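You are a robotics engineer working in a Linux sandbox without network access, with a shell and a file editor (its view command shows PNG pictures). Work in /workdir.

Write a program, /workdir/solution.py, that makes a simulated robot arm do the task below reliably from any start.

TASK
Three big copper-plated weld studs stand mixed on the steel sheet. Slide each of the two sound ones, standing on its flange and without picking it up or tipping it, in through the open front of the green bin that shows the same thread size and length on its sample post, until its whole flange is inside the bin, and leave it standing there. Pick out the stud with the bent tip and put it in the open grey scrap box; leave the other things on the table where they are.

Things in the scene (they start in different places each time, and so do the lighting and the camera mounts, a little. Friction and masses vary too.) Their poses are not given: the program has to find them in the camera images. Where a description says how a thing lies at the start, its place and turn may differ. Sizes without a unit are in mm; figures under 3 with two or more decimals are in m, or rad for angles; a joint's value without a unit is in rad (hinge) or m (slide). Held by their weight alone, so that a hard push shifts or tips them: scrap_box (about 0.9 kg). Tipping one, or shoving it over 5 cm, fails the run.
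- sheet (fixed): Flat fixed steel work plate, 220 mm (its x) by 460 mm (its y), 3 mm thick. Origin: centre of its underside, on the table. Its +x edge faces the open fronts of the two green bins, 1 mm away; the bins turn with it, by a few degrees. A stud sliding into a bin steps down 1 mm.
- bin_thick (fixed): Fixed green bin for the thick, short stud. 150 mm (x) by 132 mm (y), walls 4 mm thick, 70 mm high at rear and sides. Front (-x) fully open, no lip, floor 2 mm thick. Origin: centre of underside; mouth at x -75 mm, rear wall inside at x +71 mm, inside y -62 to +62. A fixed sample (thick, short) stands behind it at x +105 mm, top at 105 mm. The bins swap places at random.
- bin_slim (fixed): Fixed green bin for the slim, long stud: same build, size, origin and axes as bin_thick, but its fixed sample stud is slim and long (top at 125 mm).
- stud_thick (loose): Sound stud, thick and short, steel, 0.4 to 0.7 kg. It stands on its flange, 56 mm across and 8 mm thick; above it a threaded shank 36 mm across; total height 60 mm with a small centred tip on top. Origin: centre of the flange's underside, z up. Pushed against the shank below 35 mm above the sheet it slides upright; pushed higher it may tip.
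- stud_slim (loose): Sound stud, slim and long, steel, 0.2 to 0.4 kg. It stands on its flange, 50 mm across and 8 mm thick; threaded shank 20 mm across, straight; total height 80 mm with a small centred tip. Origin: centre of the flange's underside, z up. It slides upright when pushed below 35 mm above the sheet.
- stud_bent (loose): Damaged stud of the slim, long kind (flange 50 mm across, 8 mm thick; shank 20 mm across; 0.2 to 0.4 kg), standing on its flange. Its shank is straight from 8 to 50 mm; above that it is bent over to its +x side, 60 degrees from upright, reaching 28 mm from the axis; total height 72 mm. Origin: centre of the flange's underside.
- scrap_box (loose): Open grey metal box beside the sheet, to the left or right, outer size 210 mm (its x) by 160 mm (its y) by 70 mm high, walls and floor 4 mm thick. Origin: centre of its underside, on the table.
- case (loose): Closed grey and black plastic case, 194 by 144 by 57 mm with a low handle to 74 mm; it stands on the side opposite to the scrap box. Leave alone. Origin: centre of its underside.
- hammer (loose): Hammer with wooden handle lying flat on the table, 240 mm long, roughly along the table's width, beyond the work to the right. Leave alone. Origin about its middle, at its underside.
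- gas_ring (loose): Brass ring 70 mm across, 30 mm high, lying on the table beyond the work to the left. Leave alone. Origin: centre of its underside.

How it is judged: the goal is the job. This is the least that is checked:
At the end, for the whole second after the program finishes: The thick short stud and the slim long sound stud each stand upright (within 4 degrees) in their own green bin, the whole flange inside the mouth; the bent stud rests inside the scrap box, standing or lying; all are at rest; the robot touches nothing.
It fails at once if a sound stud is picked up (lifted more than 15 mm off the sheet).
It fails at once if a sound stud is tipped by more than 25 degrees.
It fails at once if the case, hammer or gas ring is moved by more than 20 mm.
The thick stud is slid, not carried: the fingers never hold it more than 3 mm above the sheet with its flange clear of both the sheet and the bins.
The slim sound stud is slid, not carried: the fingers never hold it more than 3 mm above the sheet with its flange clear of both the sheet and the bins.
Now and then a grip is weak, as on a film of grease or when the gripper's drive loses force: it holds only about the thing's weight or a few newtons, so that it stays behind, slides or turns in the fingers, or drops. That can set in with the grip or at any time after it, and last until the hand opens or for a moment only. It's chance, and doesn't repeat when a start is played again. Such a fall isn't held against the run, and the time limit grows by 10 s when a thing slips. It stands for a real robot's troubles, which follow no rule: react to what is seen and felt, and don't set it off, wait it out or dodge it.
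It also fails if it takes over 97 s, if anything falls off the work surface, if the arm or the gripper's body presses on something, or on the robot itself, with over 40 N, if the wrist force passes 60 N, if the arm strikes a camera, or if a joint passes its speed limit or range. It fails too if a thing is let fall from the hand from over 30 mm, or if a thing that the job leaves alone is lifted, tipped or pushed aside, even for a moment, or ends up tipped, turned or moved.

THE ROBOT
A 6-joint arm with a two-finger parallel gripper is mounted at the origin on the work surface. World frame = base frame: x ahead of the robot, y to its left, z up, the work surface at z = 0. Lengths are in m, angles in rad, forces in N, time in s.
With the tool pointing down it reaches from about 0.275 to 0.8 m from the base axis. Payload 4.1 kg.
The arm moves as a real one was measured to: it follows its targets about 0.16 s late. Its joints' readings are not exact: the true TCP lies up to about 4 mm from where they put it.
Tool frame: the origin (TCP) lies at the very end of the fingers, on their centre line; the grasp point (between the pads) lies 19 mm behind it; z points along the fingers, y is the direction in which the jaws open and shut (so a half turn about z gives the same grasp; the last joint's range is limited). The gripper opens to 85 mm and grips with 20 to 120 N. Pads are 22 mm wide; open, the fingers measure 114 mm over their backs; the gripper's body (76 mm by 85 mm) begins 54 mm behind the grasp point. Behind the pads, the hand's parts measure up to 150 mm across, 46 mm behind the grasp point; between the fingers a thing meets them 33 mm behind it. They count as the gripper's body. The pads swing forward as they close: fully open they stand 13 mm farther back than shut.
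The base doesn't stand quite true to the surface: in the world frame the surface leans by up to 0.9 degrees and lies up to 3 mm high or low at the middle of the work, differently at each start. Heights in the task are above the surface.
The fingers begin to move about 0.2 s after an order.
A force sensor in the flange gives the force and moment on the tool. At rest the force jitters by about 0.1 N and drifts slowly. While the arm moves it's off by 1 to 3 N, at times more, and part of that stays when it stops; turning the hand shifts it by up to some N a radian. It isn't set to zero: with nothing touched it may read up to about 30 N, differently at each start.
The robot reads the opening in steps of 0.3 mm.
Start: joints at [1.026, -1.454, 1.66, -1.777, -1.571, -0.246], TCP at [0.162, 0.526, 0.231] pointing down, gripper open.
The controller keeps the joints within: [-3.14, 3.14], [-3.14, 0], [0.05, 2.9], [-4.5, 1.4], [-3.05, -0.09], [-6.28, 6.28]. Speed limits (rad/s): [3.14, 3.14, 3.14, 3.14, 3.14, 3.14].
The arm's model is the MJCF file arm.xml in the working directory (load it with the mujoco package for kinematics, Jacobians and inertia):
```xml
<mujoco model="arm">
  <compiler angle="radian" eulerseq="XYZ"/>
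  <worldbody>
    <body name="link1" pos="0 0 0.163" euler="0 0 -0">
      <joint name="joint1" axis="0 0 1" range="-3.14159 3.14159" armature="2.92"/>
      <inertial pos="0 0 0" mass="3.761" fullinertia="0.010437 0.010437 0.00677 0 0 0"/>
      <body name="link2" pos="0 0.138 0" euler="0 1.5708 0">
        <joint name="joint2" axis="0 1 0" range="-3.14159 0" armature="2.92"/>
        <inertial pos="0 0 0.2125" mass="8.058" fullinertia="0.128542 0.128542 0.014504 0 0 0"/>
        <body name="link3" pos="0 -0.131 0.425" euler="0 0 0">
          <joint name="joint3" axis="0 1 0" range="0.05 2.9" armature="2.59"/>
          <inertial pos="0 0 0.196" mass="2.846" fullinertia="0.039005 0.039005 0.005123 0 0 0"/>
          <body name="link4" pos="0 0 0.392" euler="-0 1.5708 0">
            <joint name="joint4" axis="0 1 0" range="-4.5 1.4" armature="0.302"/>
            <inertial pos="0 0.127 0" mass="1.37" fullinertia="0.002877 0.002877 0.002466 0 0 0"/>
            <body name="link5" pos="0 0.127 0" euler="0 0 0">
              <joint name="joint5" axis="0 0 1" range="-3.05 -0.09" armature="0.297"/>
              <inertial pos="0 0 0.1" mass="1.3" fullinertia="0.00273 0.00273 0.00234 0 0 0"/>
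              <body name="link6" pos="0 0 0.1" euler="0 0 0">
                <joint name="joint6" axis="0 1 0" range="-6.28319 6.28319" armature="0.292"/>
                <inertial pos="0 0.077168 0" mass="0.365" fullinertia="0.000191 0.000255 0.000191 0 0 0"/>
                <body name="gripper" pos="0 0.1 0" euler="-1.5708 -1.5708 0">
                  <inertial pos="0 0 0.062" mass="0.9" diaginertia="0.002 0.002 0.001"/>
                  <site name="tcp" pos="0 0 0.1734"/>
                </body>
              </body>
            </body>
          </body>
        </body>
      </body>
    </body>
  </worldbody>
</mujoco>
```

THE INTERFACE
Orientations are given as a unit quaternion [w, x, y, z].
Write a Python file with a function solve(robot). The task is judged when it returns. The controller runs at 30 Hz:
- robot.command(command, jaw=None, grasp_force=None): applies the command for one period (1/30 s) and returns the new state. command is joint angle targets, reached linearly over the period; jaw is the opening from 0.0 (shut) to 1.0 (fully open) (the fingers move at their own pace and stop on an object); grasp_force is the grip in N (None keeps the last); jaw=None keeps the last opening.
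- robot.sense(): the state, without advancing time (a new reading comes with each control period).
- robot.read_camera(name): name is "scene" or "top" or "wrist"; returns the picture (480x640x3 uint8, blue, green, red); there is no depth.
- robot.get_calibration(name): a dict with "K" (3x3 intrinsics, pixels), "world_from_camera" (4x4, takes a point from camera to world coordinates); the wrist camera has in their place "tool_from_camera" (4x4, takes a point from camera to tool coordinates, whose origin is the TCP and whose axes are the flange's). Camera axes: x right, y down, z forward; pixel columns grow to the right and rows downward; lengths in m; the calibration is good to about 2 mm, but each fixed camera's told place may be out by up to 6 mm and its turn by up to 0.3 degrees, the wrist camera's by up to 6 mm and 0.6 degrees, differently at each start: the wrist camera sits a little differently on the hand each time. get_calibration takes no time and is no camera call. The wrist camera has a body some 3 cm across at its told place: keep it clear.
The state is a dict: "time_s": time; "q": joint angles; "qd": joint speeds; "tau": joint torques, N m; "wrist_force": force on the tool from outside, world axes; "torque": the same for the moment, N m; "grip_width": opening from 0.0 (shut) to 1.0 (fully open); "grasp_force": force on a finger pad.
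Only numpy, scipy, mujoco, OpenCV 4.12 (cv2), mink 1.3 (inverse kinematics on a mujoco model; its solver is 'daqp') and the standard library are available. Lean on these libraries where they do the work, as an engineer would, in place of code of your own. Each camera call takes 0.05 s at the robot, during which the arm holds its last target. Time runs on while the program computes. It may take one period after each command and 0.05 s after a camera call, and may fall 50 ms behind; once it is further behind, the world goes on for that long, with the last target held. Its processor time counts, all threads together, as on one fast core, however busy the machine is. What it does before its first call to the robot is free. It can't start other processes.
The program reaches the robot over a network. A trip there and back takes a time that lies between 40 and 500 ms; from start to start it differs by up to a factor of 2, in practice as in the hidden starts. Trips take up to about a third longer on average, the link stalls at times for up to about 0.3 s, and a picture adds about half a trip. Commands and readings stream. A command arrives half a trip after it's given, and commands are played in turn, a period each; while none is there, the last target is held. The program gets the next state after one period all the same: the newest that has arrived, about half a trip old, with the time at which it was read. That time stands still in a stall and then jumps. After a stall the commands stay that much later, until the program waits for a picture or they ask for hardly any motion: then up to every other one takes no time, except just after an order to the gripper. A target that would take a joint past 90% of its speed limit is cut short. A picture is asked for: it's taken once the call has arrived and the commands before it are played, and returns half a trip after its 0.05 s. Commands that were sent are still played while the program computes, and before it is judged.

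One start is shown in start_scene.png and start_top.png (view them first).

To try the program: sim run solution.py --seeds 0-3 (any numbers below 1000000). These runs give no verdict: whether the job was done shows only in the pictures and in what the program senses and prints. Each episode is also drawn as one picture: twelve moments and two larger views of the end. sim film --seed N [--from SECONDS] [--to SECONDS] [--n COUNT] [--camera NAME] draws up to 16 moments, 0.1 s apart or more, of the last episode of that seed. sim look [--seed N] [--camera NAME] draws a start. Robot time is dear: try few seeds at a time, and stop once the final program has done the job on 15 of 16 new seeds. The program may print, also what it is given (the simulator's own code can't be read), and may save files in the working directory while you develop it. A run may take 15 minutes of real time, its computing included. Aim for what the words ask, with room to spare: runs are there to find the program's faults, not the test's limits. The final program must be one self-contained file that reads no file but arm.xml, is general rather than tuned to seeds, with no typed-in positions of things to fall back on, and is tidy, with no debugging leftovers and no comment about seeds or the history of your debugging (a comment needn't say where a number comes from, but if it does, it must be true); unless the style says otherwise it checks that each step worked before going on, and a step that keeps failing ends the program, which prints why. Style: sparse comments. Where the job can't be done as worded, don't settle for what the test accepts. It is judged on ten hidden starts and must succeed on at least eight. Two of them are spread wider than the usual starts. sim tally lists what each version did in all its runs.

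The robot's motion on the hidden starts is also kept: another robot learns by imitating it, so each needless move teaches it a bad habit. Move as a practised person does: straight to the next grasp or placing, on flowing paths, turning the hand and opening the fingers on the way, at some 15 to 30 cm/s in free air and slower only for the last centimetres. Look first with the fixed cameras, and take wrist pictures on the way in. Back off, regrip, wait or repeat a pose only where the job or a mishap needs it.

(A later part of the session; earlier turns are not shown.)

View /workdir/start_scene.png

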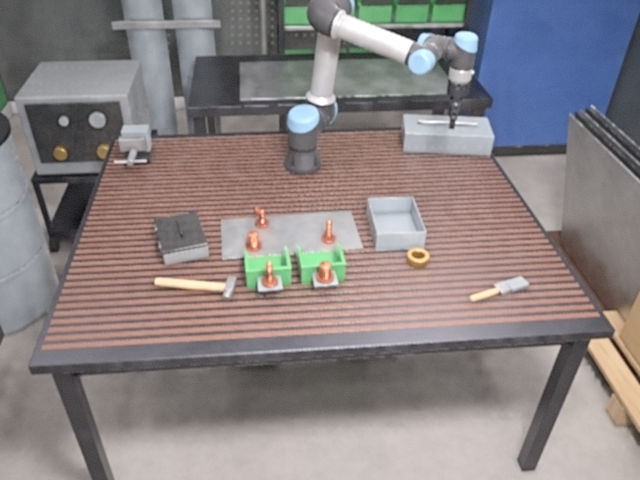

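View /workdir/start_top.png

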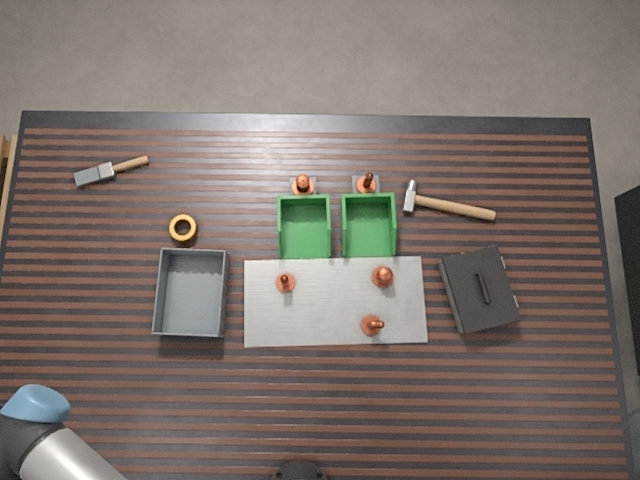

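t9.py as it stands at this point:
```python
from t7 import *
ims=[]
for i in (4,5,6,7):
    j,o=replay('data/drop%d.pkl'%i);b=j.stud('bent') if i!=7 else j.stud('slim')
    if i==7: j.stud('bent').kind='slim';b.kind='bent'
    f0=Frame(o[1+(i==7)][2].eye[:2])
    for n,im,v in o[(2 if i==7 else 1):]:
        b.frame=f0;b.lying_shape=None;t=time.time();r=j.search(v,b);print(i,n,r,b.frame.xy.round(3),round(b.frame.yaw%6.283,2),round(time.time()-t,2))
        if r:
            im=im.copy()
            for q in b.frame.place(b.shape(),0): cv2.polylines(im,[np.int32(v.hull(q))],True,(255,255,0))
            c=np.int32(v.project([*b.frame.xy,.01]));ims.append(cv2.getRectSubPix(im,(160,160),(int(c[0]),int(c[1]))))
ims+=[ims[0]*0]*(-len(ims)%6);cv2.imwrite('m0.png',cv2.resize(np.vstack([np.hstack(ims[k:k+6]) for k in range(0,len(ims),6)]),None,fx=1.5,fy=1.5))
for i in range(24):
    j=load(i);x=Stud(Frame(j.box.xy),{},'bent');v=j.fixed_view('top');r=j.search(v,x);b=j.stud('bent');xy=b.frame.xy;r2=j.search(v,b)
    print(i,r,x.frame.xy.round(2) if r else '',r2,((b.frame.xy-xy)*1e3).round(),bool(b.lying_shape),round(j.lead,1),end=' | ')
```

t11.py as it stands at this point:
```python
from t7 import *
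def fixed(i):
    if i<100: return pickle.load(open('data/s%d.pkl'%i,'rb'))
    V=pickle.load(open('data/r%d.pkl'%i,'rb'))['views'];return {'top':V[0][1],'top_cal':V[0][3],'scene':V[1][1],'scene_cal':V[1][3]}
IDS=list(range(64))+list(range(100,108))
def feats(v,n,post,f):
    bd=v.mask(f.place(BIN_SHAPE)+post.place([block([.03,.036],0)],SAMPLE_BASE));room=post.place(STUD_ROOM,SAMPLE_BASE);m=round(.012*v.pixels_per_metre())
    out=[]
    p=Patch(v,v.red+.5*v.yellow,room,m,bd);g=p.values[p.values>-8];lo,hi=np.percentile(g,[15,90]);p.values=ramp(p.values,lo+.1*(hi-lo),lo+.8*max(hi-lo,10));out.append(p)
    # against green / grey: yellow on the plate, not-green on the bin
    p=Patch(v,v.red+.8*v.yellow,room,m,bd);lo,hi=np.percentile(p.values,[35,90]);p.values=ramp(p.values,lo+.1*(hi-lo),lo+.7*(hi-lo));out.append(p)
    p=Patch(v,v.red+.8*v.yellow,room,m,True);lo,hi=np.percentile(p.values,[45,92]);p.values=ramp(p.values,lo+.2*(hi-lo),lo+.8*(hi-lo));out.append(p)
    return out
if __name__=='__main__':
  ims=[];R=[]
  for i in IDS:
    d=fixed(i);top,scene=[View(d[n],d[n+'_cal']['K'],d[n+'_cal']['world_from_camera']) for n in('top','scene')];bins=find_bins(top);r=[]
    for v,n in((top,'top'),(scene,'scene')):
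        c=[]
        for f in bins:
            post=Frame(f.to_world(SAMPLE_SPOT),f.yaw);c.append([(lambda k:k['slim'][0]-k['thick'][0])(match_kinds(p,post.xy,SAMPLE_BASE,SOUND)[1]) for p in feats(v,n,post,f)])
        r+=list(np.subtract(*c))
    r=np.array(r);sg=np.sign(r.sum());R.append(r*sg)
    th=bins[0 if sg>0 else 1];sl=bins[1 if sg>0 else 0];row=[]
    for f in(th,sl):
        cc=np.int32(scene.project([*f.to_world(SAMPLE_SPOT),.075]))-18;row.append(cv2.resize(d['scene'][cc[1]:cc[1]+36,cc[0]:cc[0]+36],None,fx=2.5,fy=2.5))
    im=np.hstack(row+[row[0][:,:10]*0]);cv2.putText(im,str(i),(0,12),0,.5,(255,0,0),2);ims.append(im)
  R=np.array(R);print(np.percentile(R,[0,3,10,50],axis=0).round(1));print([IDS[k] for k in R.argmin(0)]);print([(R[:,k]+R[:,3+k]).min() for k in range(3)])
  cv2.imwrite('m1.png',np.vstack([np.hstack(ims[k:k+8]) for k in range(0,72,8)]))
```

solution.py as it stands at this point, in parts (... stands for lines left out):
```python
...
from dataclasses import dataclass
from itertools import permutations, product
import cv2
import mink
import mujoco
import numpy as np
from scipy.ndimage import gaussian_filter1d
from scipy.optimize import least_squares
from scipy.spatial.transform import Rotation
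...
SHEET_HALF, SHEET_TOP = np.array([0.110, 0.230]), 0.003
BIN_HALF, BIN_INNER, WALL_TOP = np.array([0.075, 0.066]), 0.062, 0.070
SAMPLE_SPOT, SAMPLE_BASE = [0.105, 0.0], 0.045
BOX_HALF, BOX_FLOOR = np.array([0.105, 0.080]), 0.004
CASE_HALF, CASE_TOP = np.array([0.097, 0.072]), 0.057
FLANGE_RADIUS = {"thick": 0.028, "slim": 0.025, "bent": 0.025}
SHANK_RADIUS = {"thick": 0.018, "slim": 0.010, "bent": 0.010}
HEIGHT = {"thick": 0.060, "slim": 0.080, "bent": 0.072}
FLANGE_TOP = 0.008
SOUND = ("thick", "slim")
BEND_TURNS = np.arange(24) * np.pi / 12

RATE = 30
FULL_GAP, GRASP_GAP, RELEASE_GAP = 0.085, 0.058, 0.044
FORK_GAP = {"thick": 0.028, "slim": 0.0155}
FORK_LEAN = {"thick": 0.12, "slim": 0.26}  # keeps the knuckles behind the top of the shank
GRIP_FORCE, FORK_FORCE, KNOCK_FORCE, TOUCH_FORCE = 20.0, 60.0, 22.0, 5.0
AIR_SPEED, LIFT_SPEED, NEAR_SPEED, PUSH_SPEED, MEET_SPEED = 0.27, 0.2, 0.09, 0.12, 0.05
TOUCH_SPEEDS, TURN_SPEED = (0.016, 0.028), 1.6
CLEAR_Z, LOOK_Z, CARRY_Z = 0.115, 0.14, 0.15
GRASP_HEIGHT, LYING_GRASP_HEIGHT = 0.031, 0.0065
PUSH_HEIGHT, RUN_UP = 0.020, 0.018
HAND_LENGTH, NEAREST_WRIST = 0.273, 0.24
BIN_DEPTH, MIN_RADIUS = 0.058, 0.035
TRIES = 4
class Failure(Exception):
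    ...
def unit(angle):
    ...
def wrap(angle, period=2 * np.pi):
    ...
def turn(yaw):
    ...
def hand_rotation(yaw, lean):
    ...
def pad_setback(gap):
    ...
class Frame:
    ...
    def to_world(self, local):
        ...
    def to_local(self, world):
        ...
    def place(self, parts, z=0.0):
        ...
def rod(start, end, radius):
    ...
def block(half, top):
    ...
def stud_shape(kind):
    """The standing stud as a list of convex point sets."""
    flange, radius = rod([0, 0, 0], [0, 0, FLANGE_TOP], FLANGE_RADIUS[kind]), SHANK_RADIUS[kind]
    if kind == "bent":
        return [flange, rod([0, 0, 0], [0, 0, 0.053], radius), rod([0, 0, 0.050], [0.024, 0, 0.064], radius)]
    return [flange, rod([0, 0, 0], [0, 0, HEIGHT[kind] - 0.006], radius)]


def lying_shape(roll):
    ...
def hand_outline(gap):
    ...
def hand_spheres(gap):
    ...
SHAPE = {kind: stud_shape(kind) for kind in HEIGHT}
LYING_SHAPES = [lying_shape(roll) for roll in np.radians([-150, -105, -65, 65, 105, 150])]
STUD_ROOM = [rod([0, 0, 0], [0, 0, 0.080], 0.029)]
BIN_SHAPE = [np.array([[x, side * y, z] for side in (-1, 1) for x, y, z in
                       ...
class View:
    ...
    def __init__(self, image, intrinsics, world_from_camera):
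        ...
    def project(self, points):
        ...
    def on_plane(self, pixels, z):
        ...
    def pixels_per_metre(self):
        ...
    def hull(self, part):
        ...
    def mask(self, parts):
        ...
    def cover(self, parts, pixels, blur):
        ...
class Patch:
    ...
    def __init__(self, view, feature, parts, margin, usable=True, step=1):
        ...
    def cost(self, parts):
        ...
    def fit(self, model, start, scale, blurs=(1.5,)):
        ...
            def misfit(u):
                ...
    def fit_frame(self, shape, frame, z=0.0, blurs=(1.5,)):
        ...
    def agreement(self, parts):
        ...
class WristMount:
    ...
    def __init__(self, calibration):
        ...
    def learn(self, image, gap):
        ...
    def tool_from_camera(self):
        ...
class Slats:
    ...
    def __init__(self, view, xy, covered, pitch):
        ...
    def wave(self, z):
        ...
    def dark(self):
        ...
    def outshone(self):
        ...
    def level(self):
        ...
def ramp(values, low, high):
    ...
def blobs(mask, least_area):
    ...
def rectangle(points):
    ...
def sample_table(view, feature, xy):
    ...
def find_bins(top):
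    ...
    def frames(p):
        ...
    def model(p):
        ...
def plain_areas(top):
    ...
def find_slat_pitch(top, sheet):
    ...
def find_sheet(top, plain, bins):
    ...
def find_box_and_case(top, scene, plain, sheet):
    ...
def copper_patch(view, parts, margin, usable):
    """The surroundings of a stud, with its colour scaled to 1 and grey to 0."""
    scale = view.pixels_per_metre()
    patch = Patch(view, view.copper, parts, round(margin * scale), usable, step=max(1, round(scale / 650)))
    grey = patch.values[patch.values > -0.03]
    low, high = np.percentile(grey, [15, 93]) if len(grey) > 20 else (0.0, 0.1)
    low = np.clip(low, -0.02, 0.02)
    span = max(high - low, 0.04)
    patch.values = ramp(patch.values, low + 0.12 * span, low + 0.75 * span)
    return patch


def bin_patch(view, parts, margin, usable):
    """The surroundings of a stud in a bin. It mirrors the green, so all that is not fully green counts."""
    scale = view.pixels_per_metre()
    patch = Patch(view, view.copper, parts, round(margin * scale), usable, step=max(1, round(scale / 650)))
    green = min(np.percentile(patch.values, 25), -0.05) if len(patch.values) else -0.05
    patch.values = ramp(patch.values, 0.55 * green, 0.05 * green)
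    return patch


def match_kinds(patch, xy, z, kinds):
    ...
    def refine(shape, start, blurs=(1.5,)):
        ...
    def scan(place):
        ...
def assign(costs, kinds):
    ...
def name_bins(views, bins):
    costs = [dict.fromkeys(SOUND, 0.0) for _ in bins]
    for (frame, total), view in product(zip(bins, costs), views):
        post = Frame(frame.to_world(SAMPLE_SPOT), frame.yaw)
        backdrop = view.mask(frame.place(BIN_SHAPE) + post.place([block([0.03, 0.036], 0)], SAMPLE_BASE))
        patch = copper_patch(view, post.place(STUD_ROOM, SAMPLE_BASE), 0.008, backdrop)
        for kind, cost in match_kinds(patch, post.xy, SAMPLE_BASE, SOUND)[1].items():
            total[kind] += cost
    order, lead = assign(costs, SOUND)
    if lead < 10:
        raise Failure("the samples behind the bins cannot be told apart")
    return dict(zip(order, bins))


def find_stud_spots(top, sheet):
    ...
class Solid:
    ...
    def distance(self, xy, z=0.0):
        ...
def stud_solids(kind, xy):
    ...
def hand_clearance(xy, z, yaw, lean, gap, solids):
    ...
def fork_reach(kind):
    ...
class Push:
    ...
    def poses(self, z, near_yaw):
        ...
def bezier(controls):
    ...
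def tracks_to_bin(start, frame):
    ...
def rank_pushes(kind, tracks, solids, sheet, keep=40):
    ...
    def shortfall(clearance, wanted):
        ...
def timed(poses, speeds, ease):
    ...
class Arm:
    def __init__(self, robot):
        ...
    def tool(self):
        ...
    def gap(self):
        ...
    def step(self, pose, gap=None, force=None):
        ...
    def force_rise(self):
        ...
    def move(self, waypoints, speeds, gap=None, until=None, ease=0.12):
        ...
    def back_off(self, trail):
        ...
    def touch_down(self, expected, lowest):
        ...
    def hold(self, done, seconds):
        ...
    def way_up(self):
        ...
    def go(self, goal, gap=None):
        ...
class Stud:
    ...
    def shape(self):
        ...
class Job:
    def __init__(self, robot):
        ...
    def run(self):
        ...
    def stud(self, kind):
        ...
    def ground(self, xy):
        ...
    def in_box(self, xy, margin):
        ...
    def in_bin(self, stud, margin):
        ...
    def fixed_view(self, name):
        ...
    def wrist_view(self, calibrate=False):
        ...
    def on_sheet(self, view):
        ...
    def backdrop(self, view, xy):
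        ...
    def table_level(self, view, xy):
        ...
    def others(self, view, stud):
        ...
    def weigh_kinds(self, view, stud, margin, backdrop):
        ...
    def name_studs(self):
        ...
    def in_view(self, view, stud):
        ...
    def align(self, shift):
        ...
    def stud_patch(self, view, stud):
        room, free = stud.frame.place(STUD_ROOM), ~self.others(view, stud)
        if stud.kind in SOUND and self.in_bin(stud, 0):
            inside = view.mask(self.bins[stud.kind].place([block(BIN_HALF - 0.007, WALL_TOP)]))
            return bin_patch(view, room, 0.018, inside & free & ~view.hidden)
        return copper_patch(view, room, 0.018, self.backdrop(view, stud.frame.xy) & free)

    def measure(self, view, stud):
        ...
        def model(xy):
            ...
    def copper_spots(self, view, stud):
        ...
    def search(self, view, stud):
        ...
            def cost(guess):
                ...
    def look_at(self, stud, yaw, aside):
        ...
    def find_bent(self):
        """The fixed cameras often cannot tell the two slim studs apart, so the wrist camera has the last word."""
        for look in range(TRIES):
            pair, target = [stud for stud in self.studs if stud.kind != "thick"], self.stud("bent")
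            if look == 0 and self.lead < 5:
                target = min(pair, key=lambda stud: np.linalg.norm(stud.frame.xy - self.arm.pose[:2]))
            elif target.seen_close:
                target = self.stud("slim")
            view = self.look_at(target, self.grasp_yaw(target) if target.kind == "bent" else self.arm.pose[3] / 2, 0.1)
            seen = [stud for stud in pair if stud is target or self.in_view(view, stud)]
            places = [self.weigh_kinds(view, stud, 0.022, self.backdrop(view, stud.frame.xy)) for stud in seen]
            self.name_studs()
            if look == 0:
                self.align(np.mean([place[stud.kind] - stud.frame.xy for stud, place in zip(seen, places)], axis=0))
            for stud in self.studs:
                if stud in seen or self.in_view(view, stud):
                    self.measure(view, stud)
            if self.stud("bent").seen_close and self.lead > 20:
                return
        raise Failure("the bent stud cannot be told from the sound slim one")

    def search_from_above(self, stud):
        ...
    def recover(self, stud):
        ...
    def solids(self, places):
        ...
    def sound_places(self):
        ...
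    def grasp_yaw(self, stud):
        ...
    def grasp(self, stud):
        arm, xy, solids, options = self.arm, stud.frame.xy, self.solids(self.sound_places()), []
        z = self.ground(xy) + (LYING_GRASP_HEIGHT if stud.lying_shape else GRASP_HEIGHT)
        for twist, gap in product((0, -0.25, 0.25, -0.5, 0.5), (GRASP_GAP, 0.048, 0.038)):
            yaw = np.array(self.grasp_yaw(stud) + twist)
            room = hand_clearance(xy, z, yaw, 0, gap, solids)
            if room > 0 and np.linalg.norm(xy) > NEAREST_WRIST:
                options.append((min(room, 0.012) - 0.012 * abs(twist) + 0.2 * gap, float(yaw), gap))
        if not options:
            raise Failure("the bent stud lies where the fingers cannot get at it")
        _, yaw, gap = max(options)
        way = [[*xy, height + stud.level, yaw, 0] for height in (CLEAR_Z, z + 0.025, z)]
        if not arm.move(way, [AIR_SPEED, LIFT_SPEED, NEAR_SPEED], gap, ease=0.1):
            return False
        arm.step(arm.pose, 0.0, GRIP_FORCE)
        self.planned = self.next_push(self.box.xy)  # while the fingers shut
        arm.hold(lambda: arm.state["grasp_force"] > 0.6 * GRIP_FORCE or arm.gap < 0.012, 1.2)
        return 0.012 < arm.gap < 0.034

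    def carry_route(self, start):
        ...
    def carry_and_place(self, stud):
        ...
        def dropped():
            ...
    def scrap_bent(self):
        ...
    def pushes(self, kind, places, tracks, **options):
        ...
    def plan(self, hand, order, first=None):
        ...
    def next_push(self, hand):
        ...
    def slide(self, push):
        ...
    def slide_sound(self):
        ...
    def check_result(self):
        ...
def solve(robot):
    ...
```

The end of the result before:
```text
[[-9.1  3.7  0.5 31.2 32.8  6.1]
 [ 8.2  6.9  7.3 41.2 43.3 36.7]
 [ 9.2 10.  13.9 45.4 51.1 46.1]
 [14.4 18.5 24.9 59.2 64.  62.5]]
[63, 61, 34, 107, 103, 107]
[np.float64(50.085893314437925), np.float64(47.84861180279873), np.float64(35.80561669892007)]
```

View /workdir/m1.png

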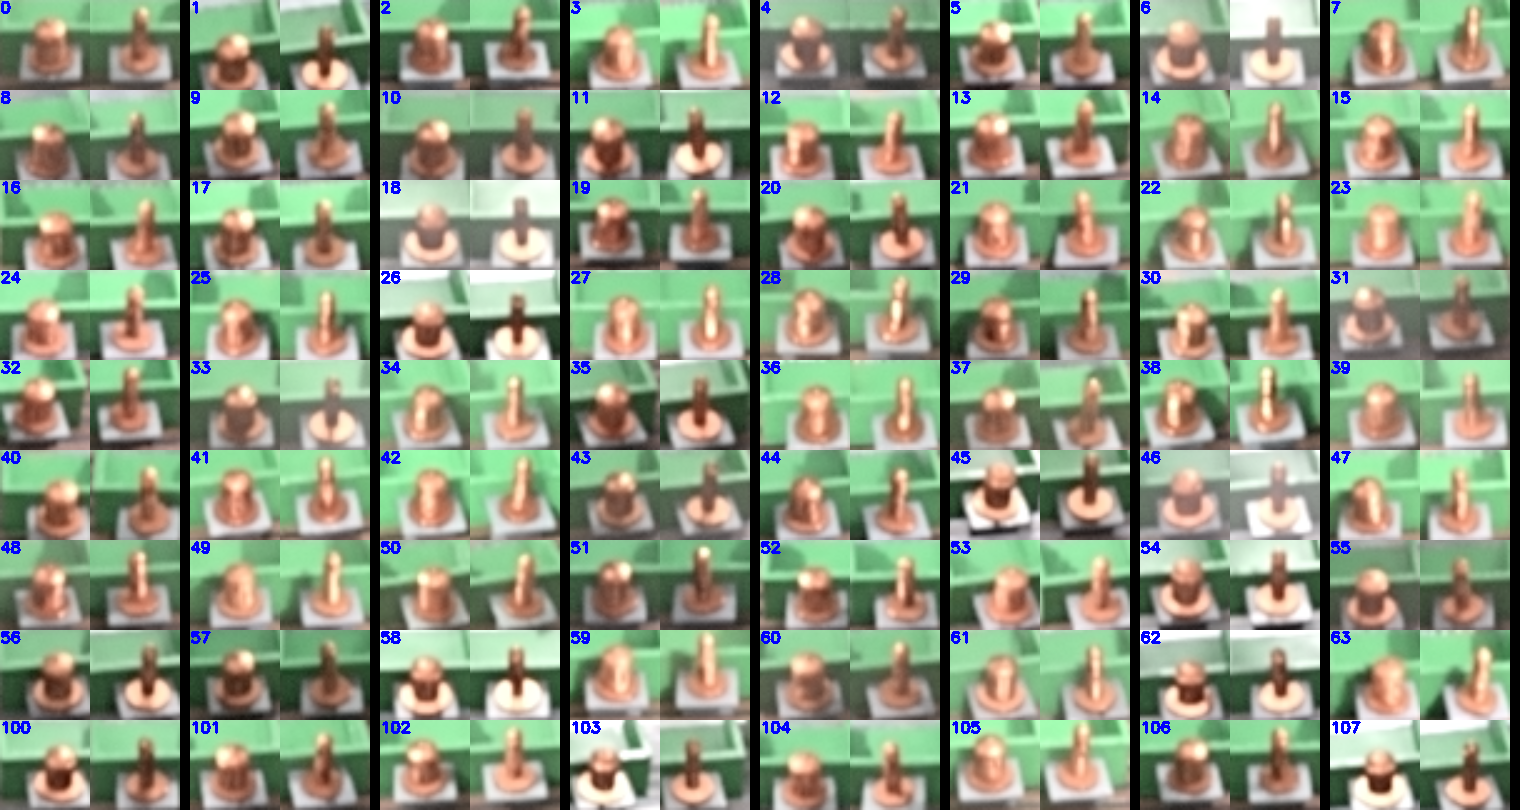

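```bash
cd /workdir; python - <<'E'
s=open('solution.py').read()
def rep(a,b):
    global s
    assert s.count(a)==1,(s.count(a),a);s=s.replace(a,b)
rep('''        patch = copper_patch(view, post.place(STUD_ROOM, SAMPLE_BASE), 0.008, backdrop)
''','''        warmth = view.red + 0.8 * view.yellow  # tells copper from green and grey alike, even in glare
        patch = Patch(view, warmth, post.place(STUD_ROOM, SAMPLE_BASE), round(0.012 * view.pixels_per_metre()), backdrop)
        low, high = np.percentile(patch.values, [35, 90])
        patch.values = ramp(patch.values, low + 0.1 * (high - low), low + 0.7 * (high - low))
''')
rep("if lead < 10:","if lead < 15:")
open('solution.py','w').write(s)
E
cat > t12.py <<'E'
from t11 import *
import solution
ims=[];A=solution.assign
def a2(c,k):
    r=A(c,k)
    if len(k)==2: a2.bin=r[1]
    else: a2.thick=min(sum(x[q].min() for x,q in zip(c,o)) for o in permutations(k) if o.index('thick')!=r[0].index('thick'))-sum(x[q].min() for x,q in zip(c,r[0]))
    return r
solution.assign=a2;R=[]
for i in range(64):
    j=load(i);d=fixed(i);v=j.fixed_view('top');im=d['top'].copy();R.append((a2.bin,a2.thick,j.slat_pitch*1e3,*np.abs(j.sheet.to_local(j.box.xy)),j.sheet.xy[0],max(j.sheet.to_local(s.frame.xy)[0] for s in j.studs),j.sheet.to_local(j.stud('thick').frame.xy)[0]))
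    for p,c in [(j.bins['thick'].place(BIN_SHAPE)[0],(0,0,255)),(j.sheet.place([block(SHEET_HALF,.003)])[0],(255,0,0)),(j.box.place([block(BOX_HALF,.07)])[0],(0,255,255)),(j.case.place([block(CASE_HALF,.057)])[0],(255,0,255)),(j.stud('thick').frame.place(STUD_ROOM)[0],(0,0,255))]:
        cv2.polylines(im,[np.int32(v.hull(p))],True,c,1)
    c=v.project([*j.sheet.xy,0]);im=cv2.getRectSubPix(im,(440,190),(c[0],c[1]-30));cv2.putText(im,str(i),(0,14),0,.5,(255,255,255),2);ims.append(im)
np.set_printoptions(suppress=True);print(np.percentile(R,[0,5,50,100],axis=0).round(3))
cv2.imwrite('m1.png',np.vstack([np.hstack(ims[k:k+4]) for k in range(24,64,4)]))
ims=[]
for i in [0,1,2,3,4,5,6,7,18,19,100,101,102,104,105,106,107]:
    L=pickle.load(open('data/r%d.pkl'%i,'rb'));k,hs,*_=[m for m in L['meas'] if m[2]=='bent'][0];c=np.int32(np.vstack(hs).mean(0))-60
    raw=cv2.resize(L['views'][k][1][c[1]:c[1]+120,c[0]:c[0]+120],None,fx=2.5,fy=2.5,interpolation=cv2.INTER_CUBIC);im=(255*(raw/255)**.7).astype(np.uint8)
    for h in hs: cv2.polylines(im,[np.int32((h-c+.5)*2.5)],True,(255,255,0))
    cv2.putText(im,str(i),(0,14),0,.5,(255,0,0),2);ims.append(im)
ims.append(im*0);cv2.imwrite('m2.png',np.vstack([np.hstack(ims[k:k+6]) for k in range(0,18,6)]))
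E
OMP_NUM_THREADS=1 python t12.py
```

View /workdir/m1.png

View /workdir/m2.png

```text
[[ 61.323   4.413  31.8     0.001   0.344   0.413  -0.044  -0.06 ]
 [ 68.706  28.618  31.85    0.002   0.348   0.426   0.006  -0.052]
 [ 81.164  61.144  32.      0.022   0.379   0.478   0.038   0.014]
 [111.353  89.544  32.25    0.067   0.413   0.534   0.072   0.058]]
```

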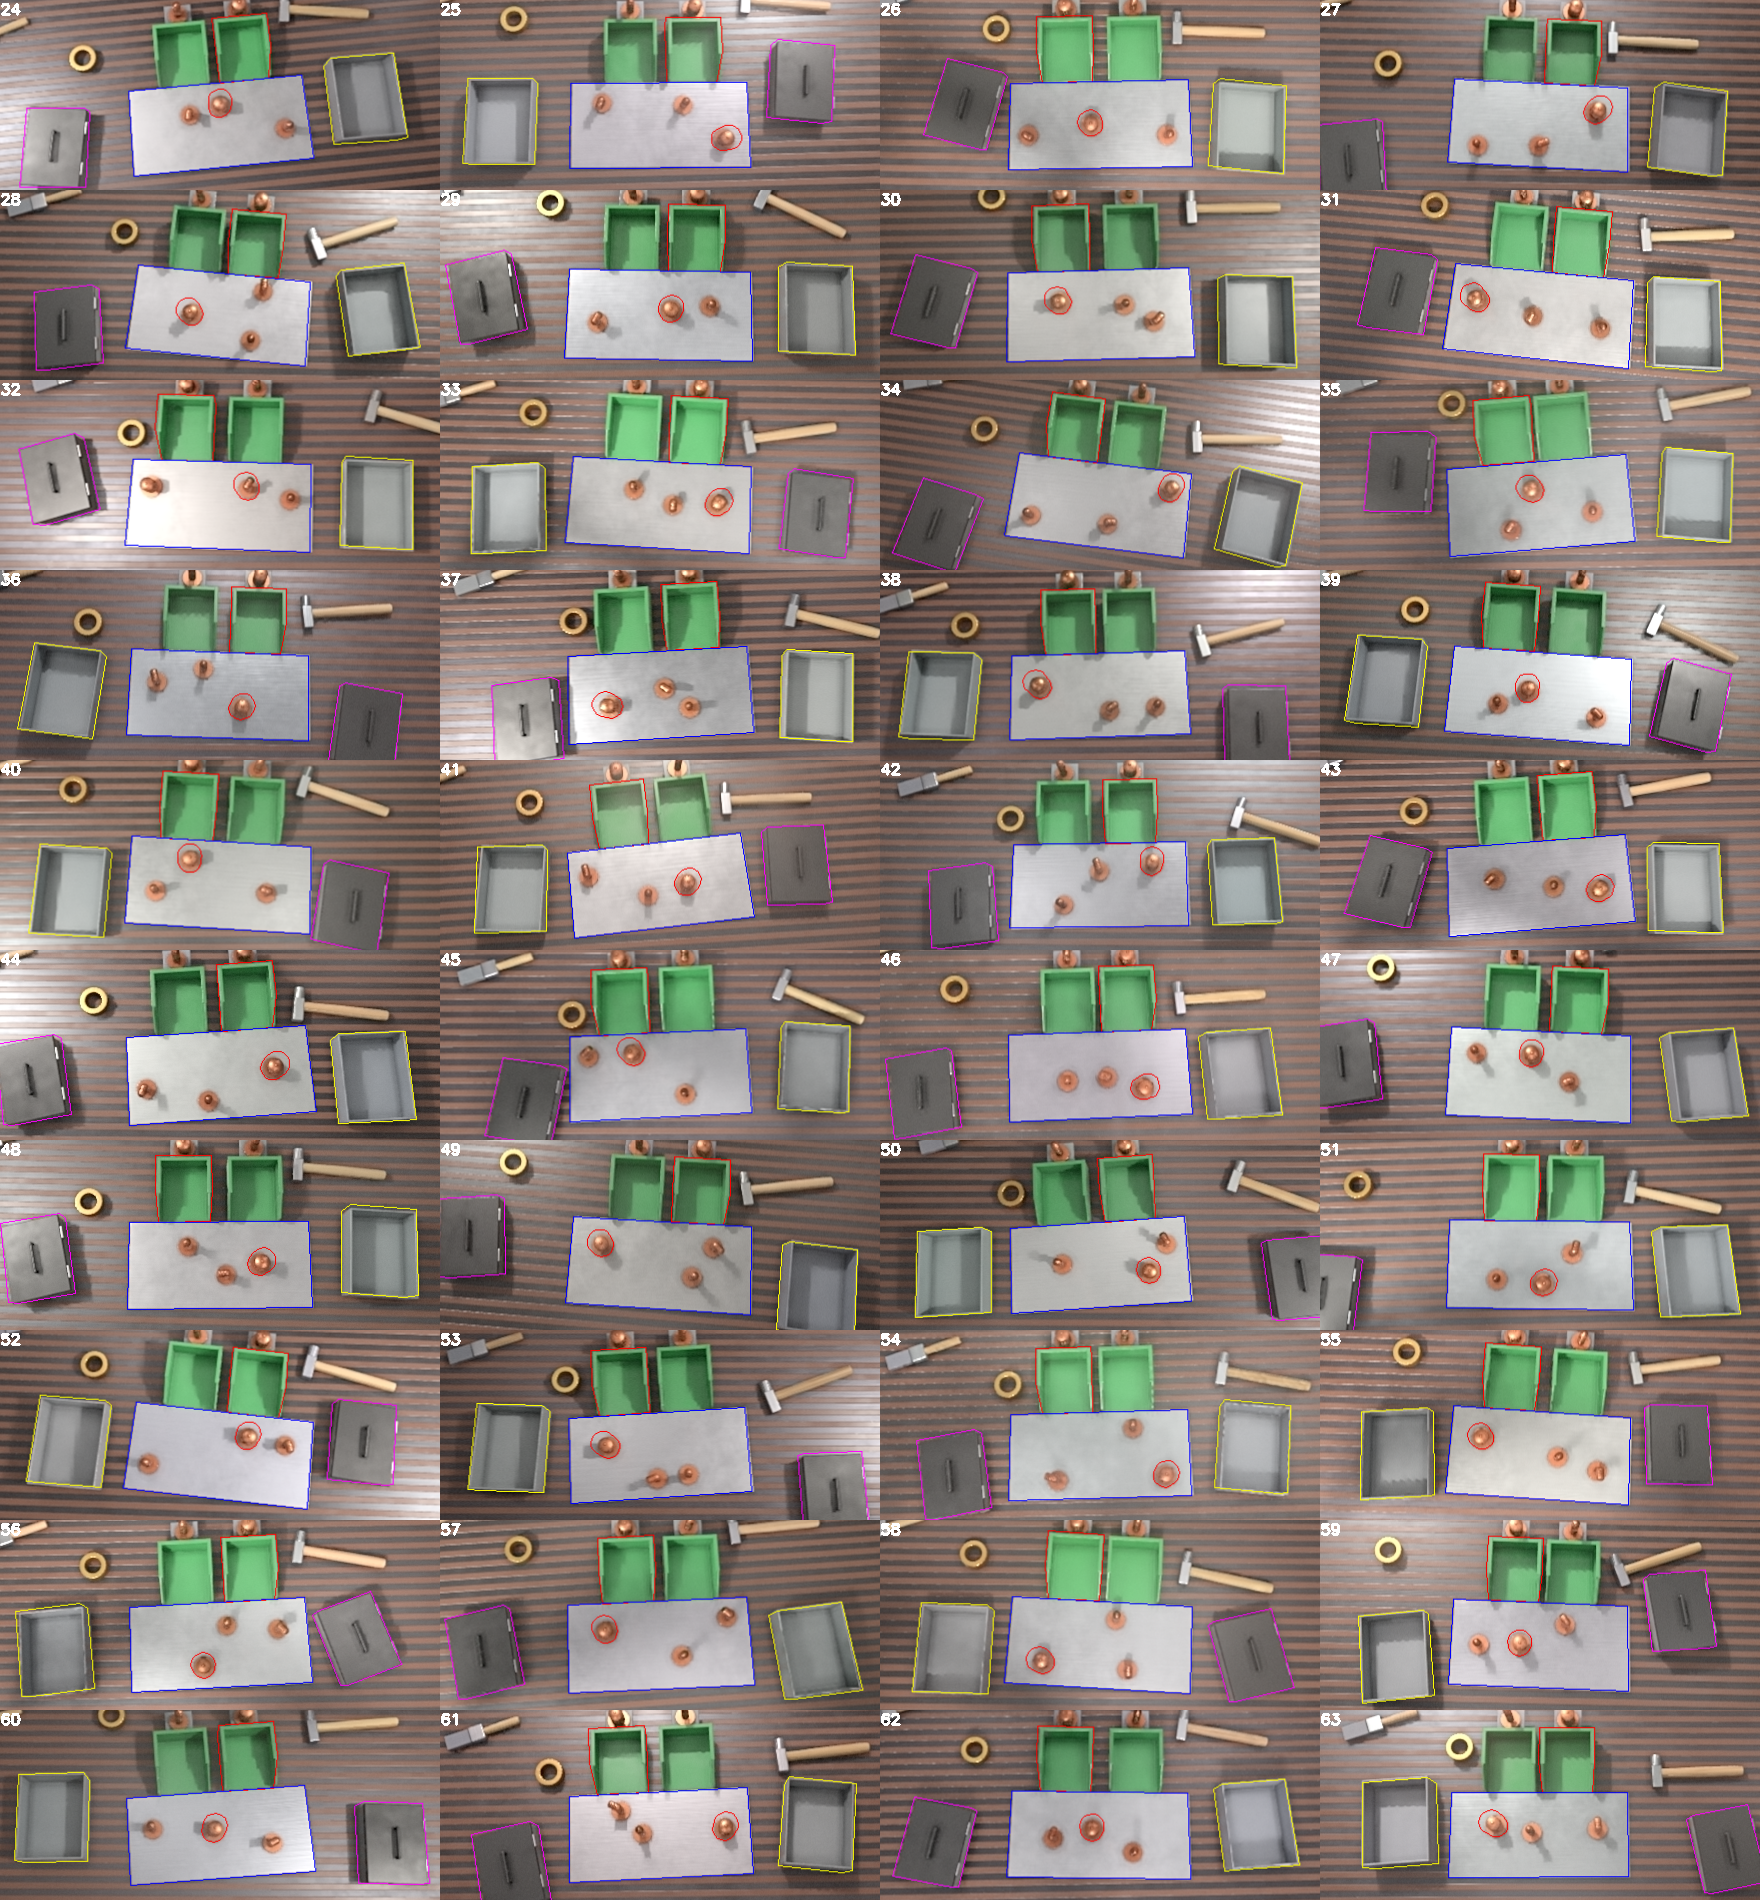

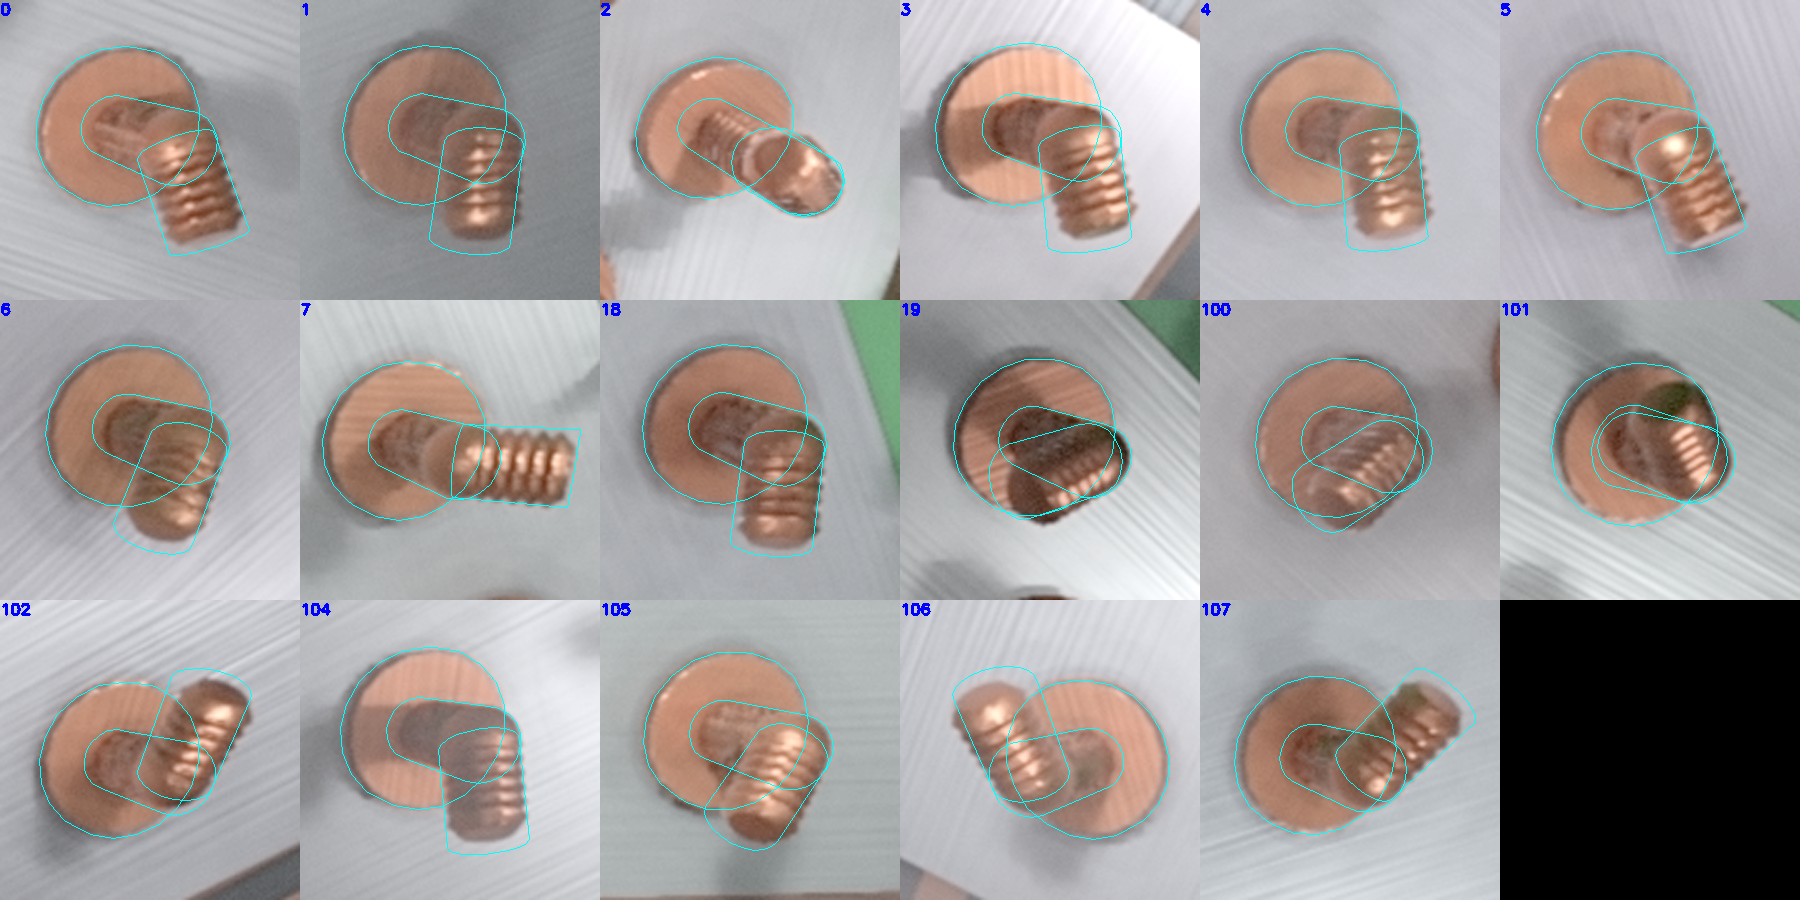

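```bash
cd /workdir; python - <<'E'
s=open('solution.py').read()
def rep(a,b):
    global s
    assert s.count(a)==1,(s.count(a),a);s=s.replace(a,b)
rep("[0.024, 0, 0.064]","[0.0215, 0, 0.062]")
rep('''    patch = Patch(view, view.copper, parts, round(margin * scale), usable, step=max(1, round(scale / 650)))
    grey = patch.values[patch.values > -0.03]
    low, high = np.percentile(grey, [15, 93]) if len(grey) > 20 else (0.0, 0.1)
    low = np.clip(low, -0.02, 0.02)
    span = max(high - low, 0.04)
    patch.values = ramp(patch.values, low + 0.12 * span, low + 0.75 * span)
''','''    patch = Patch(view, view.copper + 0.7 * view.gold, parts, round(margin * scale), usable, max(1, round(scale / 650)))
    not_green = patch.values[patch.values > -0.035]
    low, high = np.percentile(not_green, [15, 93]) if len(not_green) > 20 else (0.0, 0.2)
    low = np.clip(low, -0.025, 0.025)
    span = max(high - low, 0.06)
    patch.values = ramp(patch.values, low + 0.12 * span, low + 0.7 * span)
''')
rep("usable, step=max(1, round(scale / 650)))","usable, max(1, round(scale / 650)))")
rep("block(BIN_HALF - 0.007, WALL_TOP)","block(BIN_HALF - [0.010, 0.005], 0)")
rep("0.085, 0.058, 0.044","0.085, 0.064, 0.044")
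rep("(GRASP_GAP, 0.048, 0.038)","(GRASP_GAP, 0.052, 0.040)")
rep('''            seen = [stud for stud in pair if stud is target or self.in_view(view, stud)]
            places = [self.weigh_kinds(view, stud, 0.022, self.backdrop(view, stud.frame.xy)) for stud in seen]
            self.name_studs()
            if look == 0:
                self.align(np.mean([place[stud.kind] - stud.frame.xy for stud, place in zip(seen, places)], axis=0))
            for stud in self.studs:
                if stud in seen or self.in_view(view, stud):
                    self.measure(view, stud)
''','''            seen = [target] + [stud for stud in pair if stud is not target and self.in_view(view, stud)]
            places = [self.weigh_kinds(view, stud, 0.022, self.backdrop(view, stud.frame.xy)) for stud in seen]
            self.name_studs()
            if look == 0:
                self.align(places[0][target.kind] - target.frame.xy)
            for stud in seen:
                if np.linalg.norm(stud.frame.xy - view.eye[:2]) < 0.2:
                    self.measure(view, stud)
''')
open('solution.py','w').write(s)
E
cat > t13.py <<'E'
from t11 import *
import solution
A=solution.assign
def a2(c,k):
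    r=A(c,k)
    if len(k)==3: a2.thick=min(sum(x[q].min() for x,q in zip(c,o)) for o in permutations(k) if o.index('thick')!=r[0].index('thick'))-sum(x[q].min() for x,q in zip(c,r[0]))
    return r
solution.assign=a2;R=[]
truth={0:.01,1:-.1,2:.06,3:.18,4:.03,5:.16,6:-.06,7:-.01,8:-.15,9:.05,10:.15,11:-.18,12:-.12,13:-.15,14:.12,15:-.04,16:.02,17:.06,18:.07,19:.06,20:.18,21:.1,22:.17,23:.12}
for i in range(64):
    j=load(i);R.append((round(a2.thick,1),i))
    if i<24: print(i,round(j.lead*(1 if abs(j.sheet.to_local(j.stud('bent').frame.xy)[1]-truth[i])<.02 else -1),1),end=' | ')
    if i==32: print('\n32 thick at',j.sheet.to_local(j.stud('thick').frame.xy))
print(sorted(R)[:6])
for i in (100,101,102,104,105,106,107):
    j,o=replay('data/r%d.pkl'%i);v=o[0][2]
    for s in j.studs:
        if j.in_view(v,s):
            pl,c=match_kinds(copper_patch(v,s.frame.place(STUD_ROOM),.022,j.backdrop(v,s.frame.xy)&~j.others(v,s)),s.frame.xy,SHEET_TOP,SHAPE);print(i,{k:round(x.min()) for k,x in c.items()},round(np.degrees(BEND_TURNS[c['bent'].argmin()])))
E
OMP_NUM_THREADS=1 python t13.py;  OMP_NUM_THREADS=1 python t9.py
```

```text
0 6.4 | 1 1.4 | 2 5.2 | 3 16.5 | 4 7.2 | 5 10.1 | 6 10.5 | 7 10.0 | 8 5.7 | 9 3.3 | 10 20.0 | 11 32.9 | 12 3.7 | 13 -0.1 | 14 26.9 | 15 16.7 | 16 28.2 | 17 10.8 | 18 8.1 | 19 4.2 | 20 12.0 | 21 -0.0 | 22 0.0 | 23 -1.0 | 
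32 thick at [0.04198059 0.17365731]
[(np.float64(16.1), 32), (np.float64(17.2), 13), (np.float64(27.0), 50), (np.float64(32.4), 35), (np.float64(34.8), 37), (np.float64(37.7), 45)]
100 {'thick': 335, 'slim': 51, 'bent': 80} 300
100 {'thick': 272, 'slim': 161, 'bent': 31} 150
101 {'thick': 333, 'slim': 128, 'bent': 159} 60
101 {'thick': 390, 'slim': 188, 'bent': 49} 120
102 {'thick': 192, 'slim': 111, 'bent': 34} 315
102 {'thick': 215, 'slim': 33, 'bent': 71} 105
104 {'thick': 22, 'slim': 81, 'bent': 141} 285
104 {'thick': 630, 'slim': 261, 'bent': 253} 255
104 {'thick': 244, 'slim': 194, 'bent': 37} 150
105 {'thick': 240, 'slim': 226, 'bent': 19} 135
106 {'thick': 271, 'slim': 226, 'bent': 33} 120
107 {'thick': 84, 'slim': 235, 'bent': 177} 60
107 {'thick': 280, 'slim': 223, 'bent': 50} 315
107 {'thick': 178, 'slim': 28, 'bent': 53} 285
4 wrist False [0.436 0.529] 0.0 0.02
4 top True [0.257 0.324] 1.7 0.17
4 wrist True [0.255 0.317] 4.98 0.29
4 wrist True [0.255 0.316] 4.98 0.32
5 wrist True [0.298 0.066] 2.43 0.31
5 wrist True [0.298 0.066] 2.44 0.3
6 wrist True [0.703 0.285] 2.48 0.3
6 wrist True [0.368 0.16 ] 1.75 0.31
6 wrist True [0.367 0.164] 1.78 0.33
6 wrist True [0.368 0.162] 1.75 0.31
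6 wrist True [0.368 0.164] 1.79 0.32
6 top True [0.364 0.16 ] 1.78 0.19
6 wrist True [0.369 0.163] 1.77 0.3
7 wrist True [ 0.331 -0.132] 4.0 0.23
7 wrist True [ 0.328 -0.131] 4.02 0.29
0 False  True [0. 0.] False 6.4 | 1 False  True [0. 0.] False 1.4 | 2 False  True [0. 0.] False 5.2 | 3 False  True [-0.  0.] False 16.5 | 4 False  True [ 0. -0.] False 7.2 | 5 False  True [-0.  0.] False 10.1 | 6 False  True [-0. -0.] False 10.5 | 7 False  True [-0.  0.] False 10.0 | 8 False  True [-0. -0.] False 5.7 | 9 False  True [-0.  1.] False 3.3 | 10 False  True [ 0. -0.] False 20.0 | 11 False  True [-0.  0.] False 32.9 | 12 False  True [-0.  0.] False 3.7 | 13 False  True [-0.  0.] False 0.1 | 14 False  True [-0. -0.] False 26.9 | 15 False  True [-0.  0.] False 16.7 | 16 False  True [ 0. -0.] False 28.2 | 17 False  True [ 0. -0.] False 10.8 | 18 False  True [ 0. -0.] False 8.1 | 19 False  True [ 0. -0.] False 4.2 | 20 False  True [ 0. -1.] False 12.0 | 21 False  True [0. 0.] False 0.0 | 22 False  True [-0. -0.] False 0.0 | 23 False  True [-2. -0.] False 1.0 |
```

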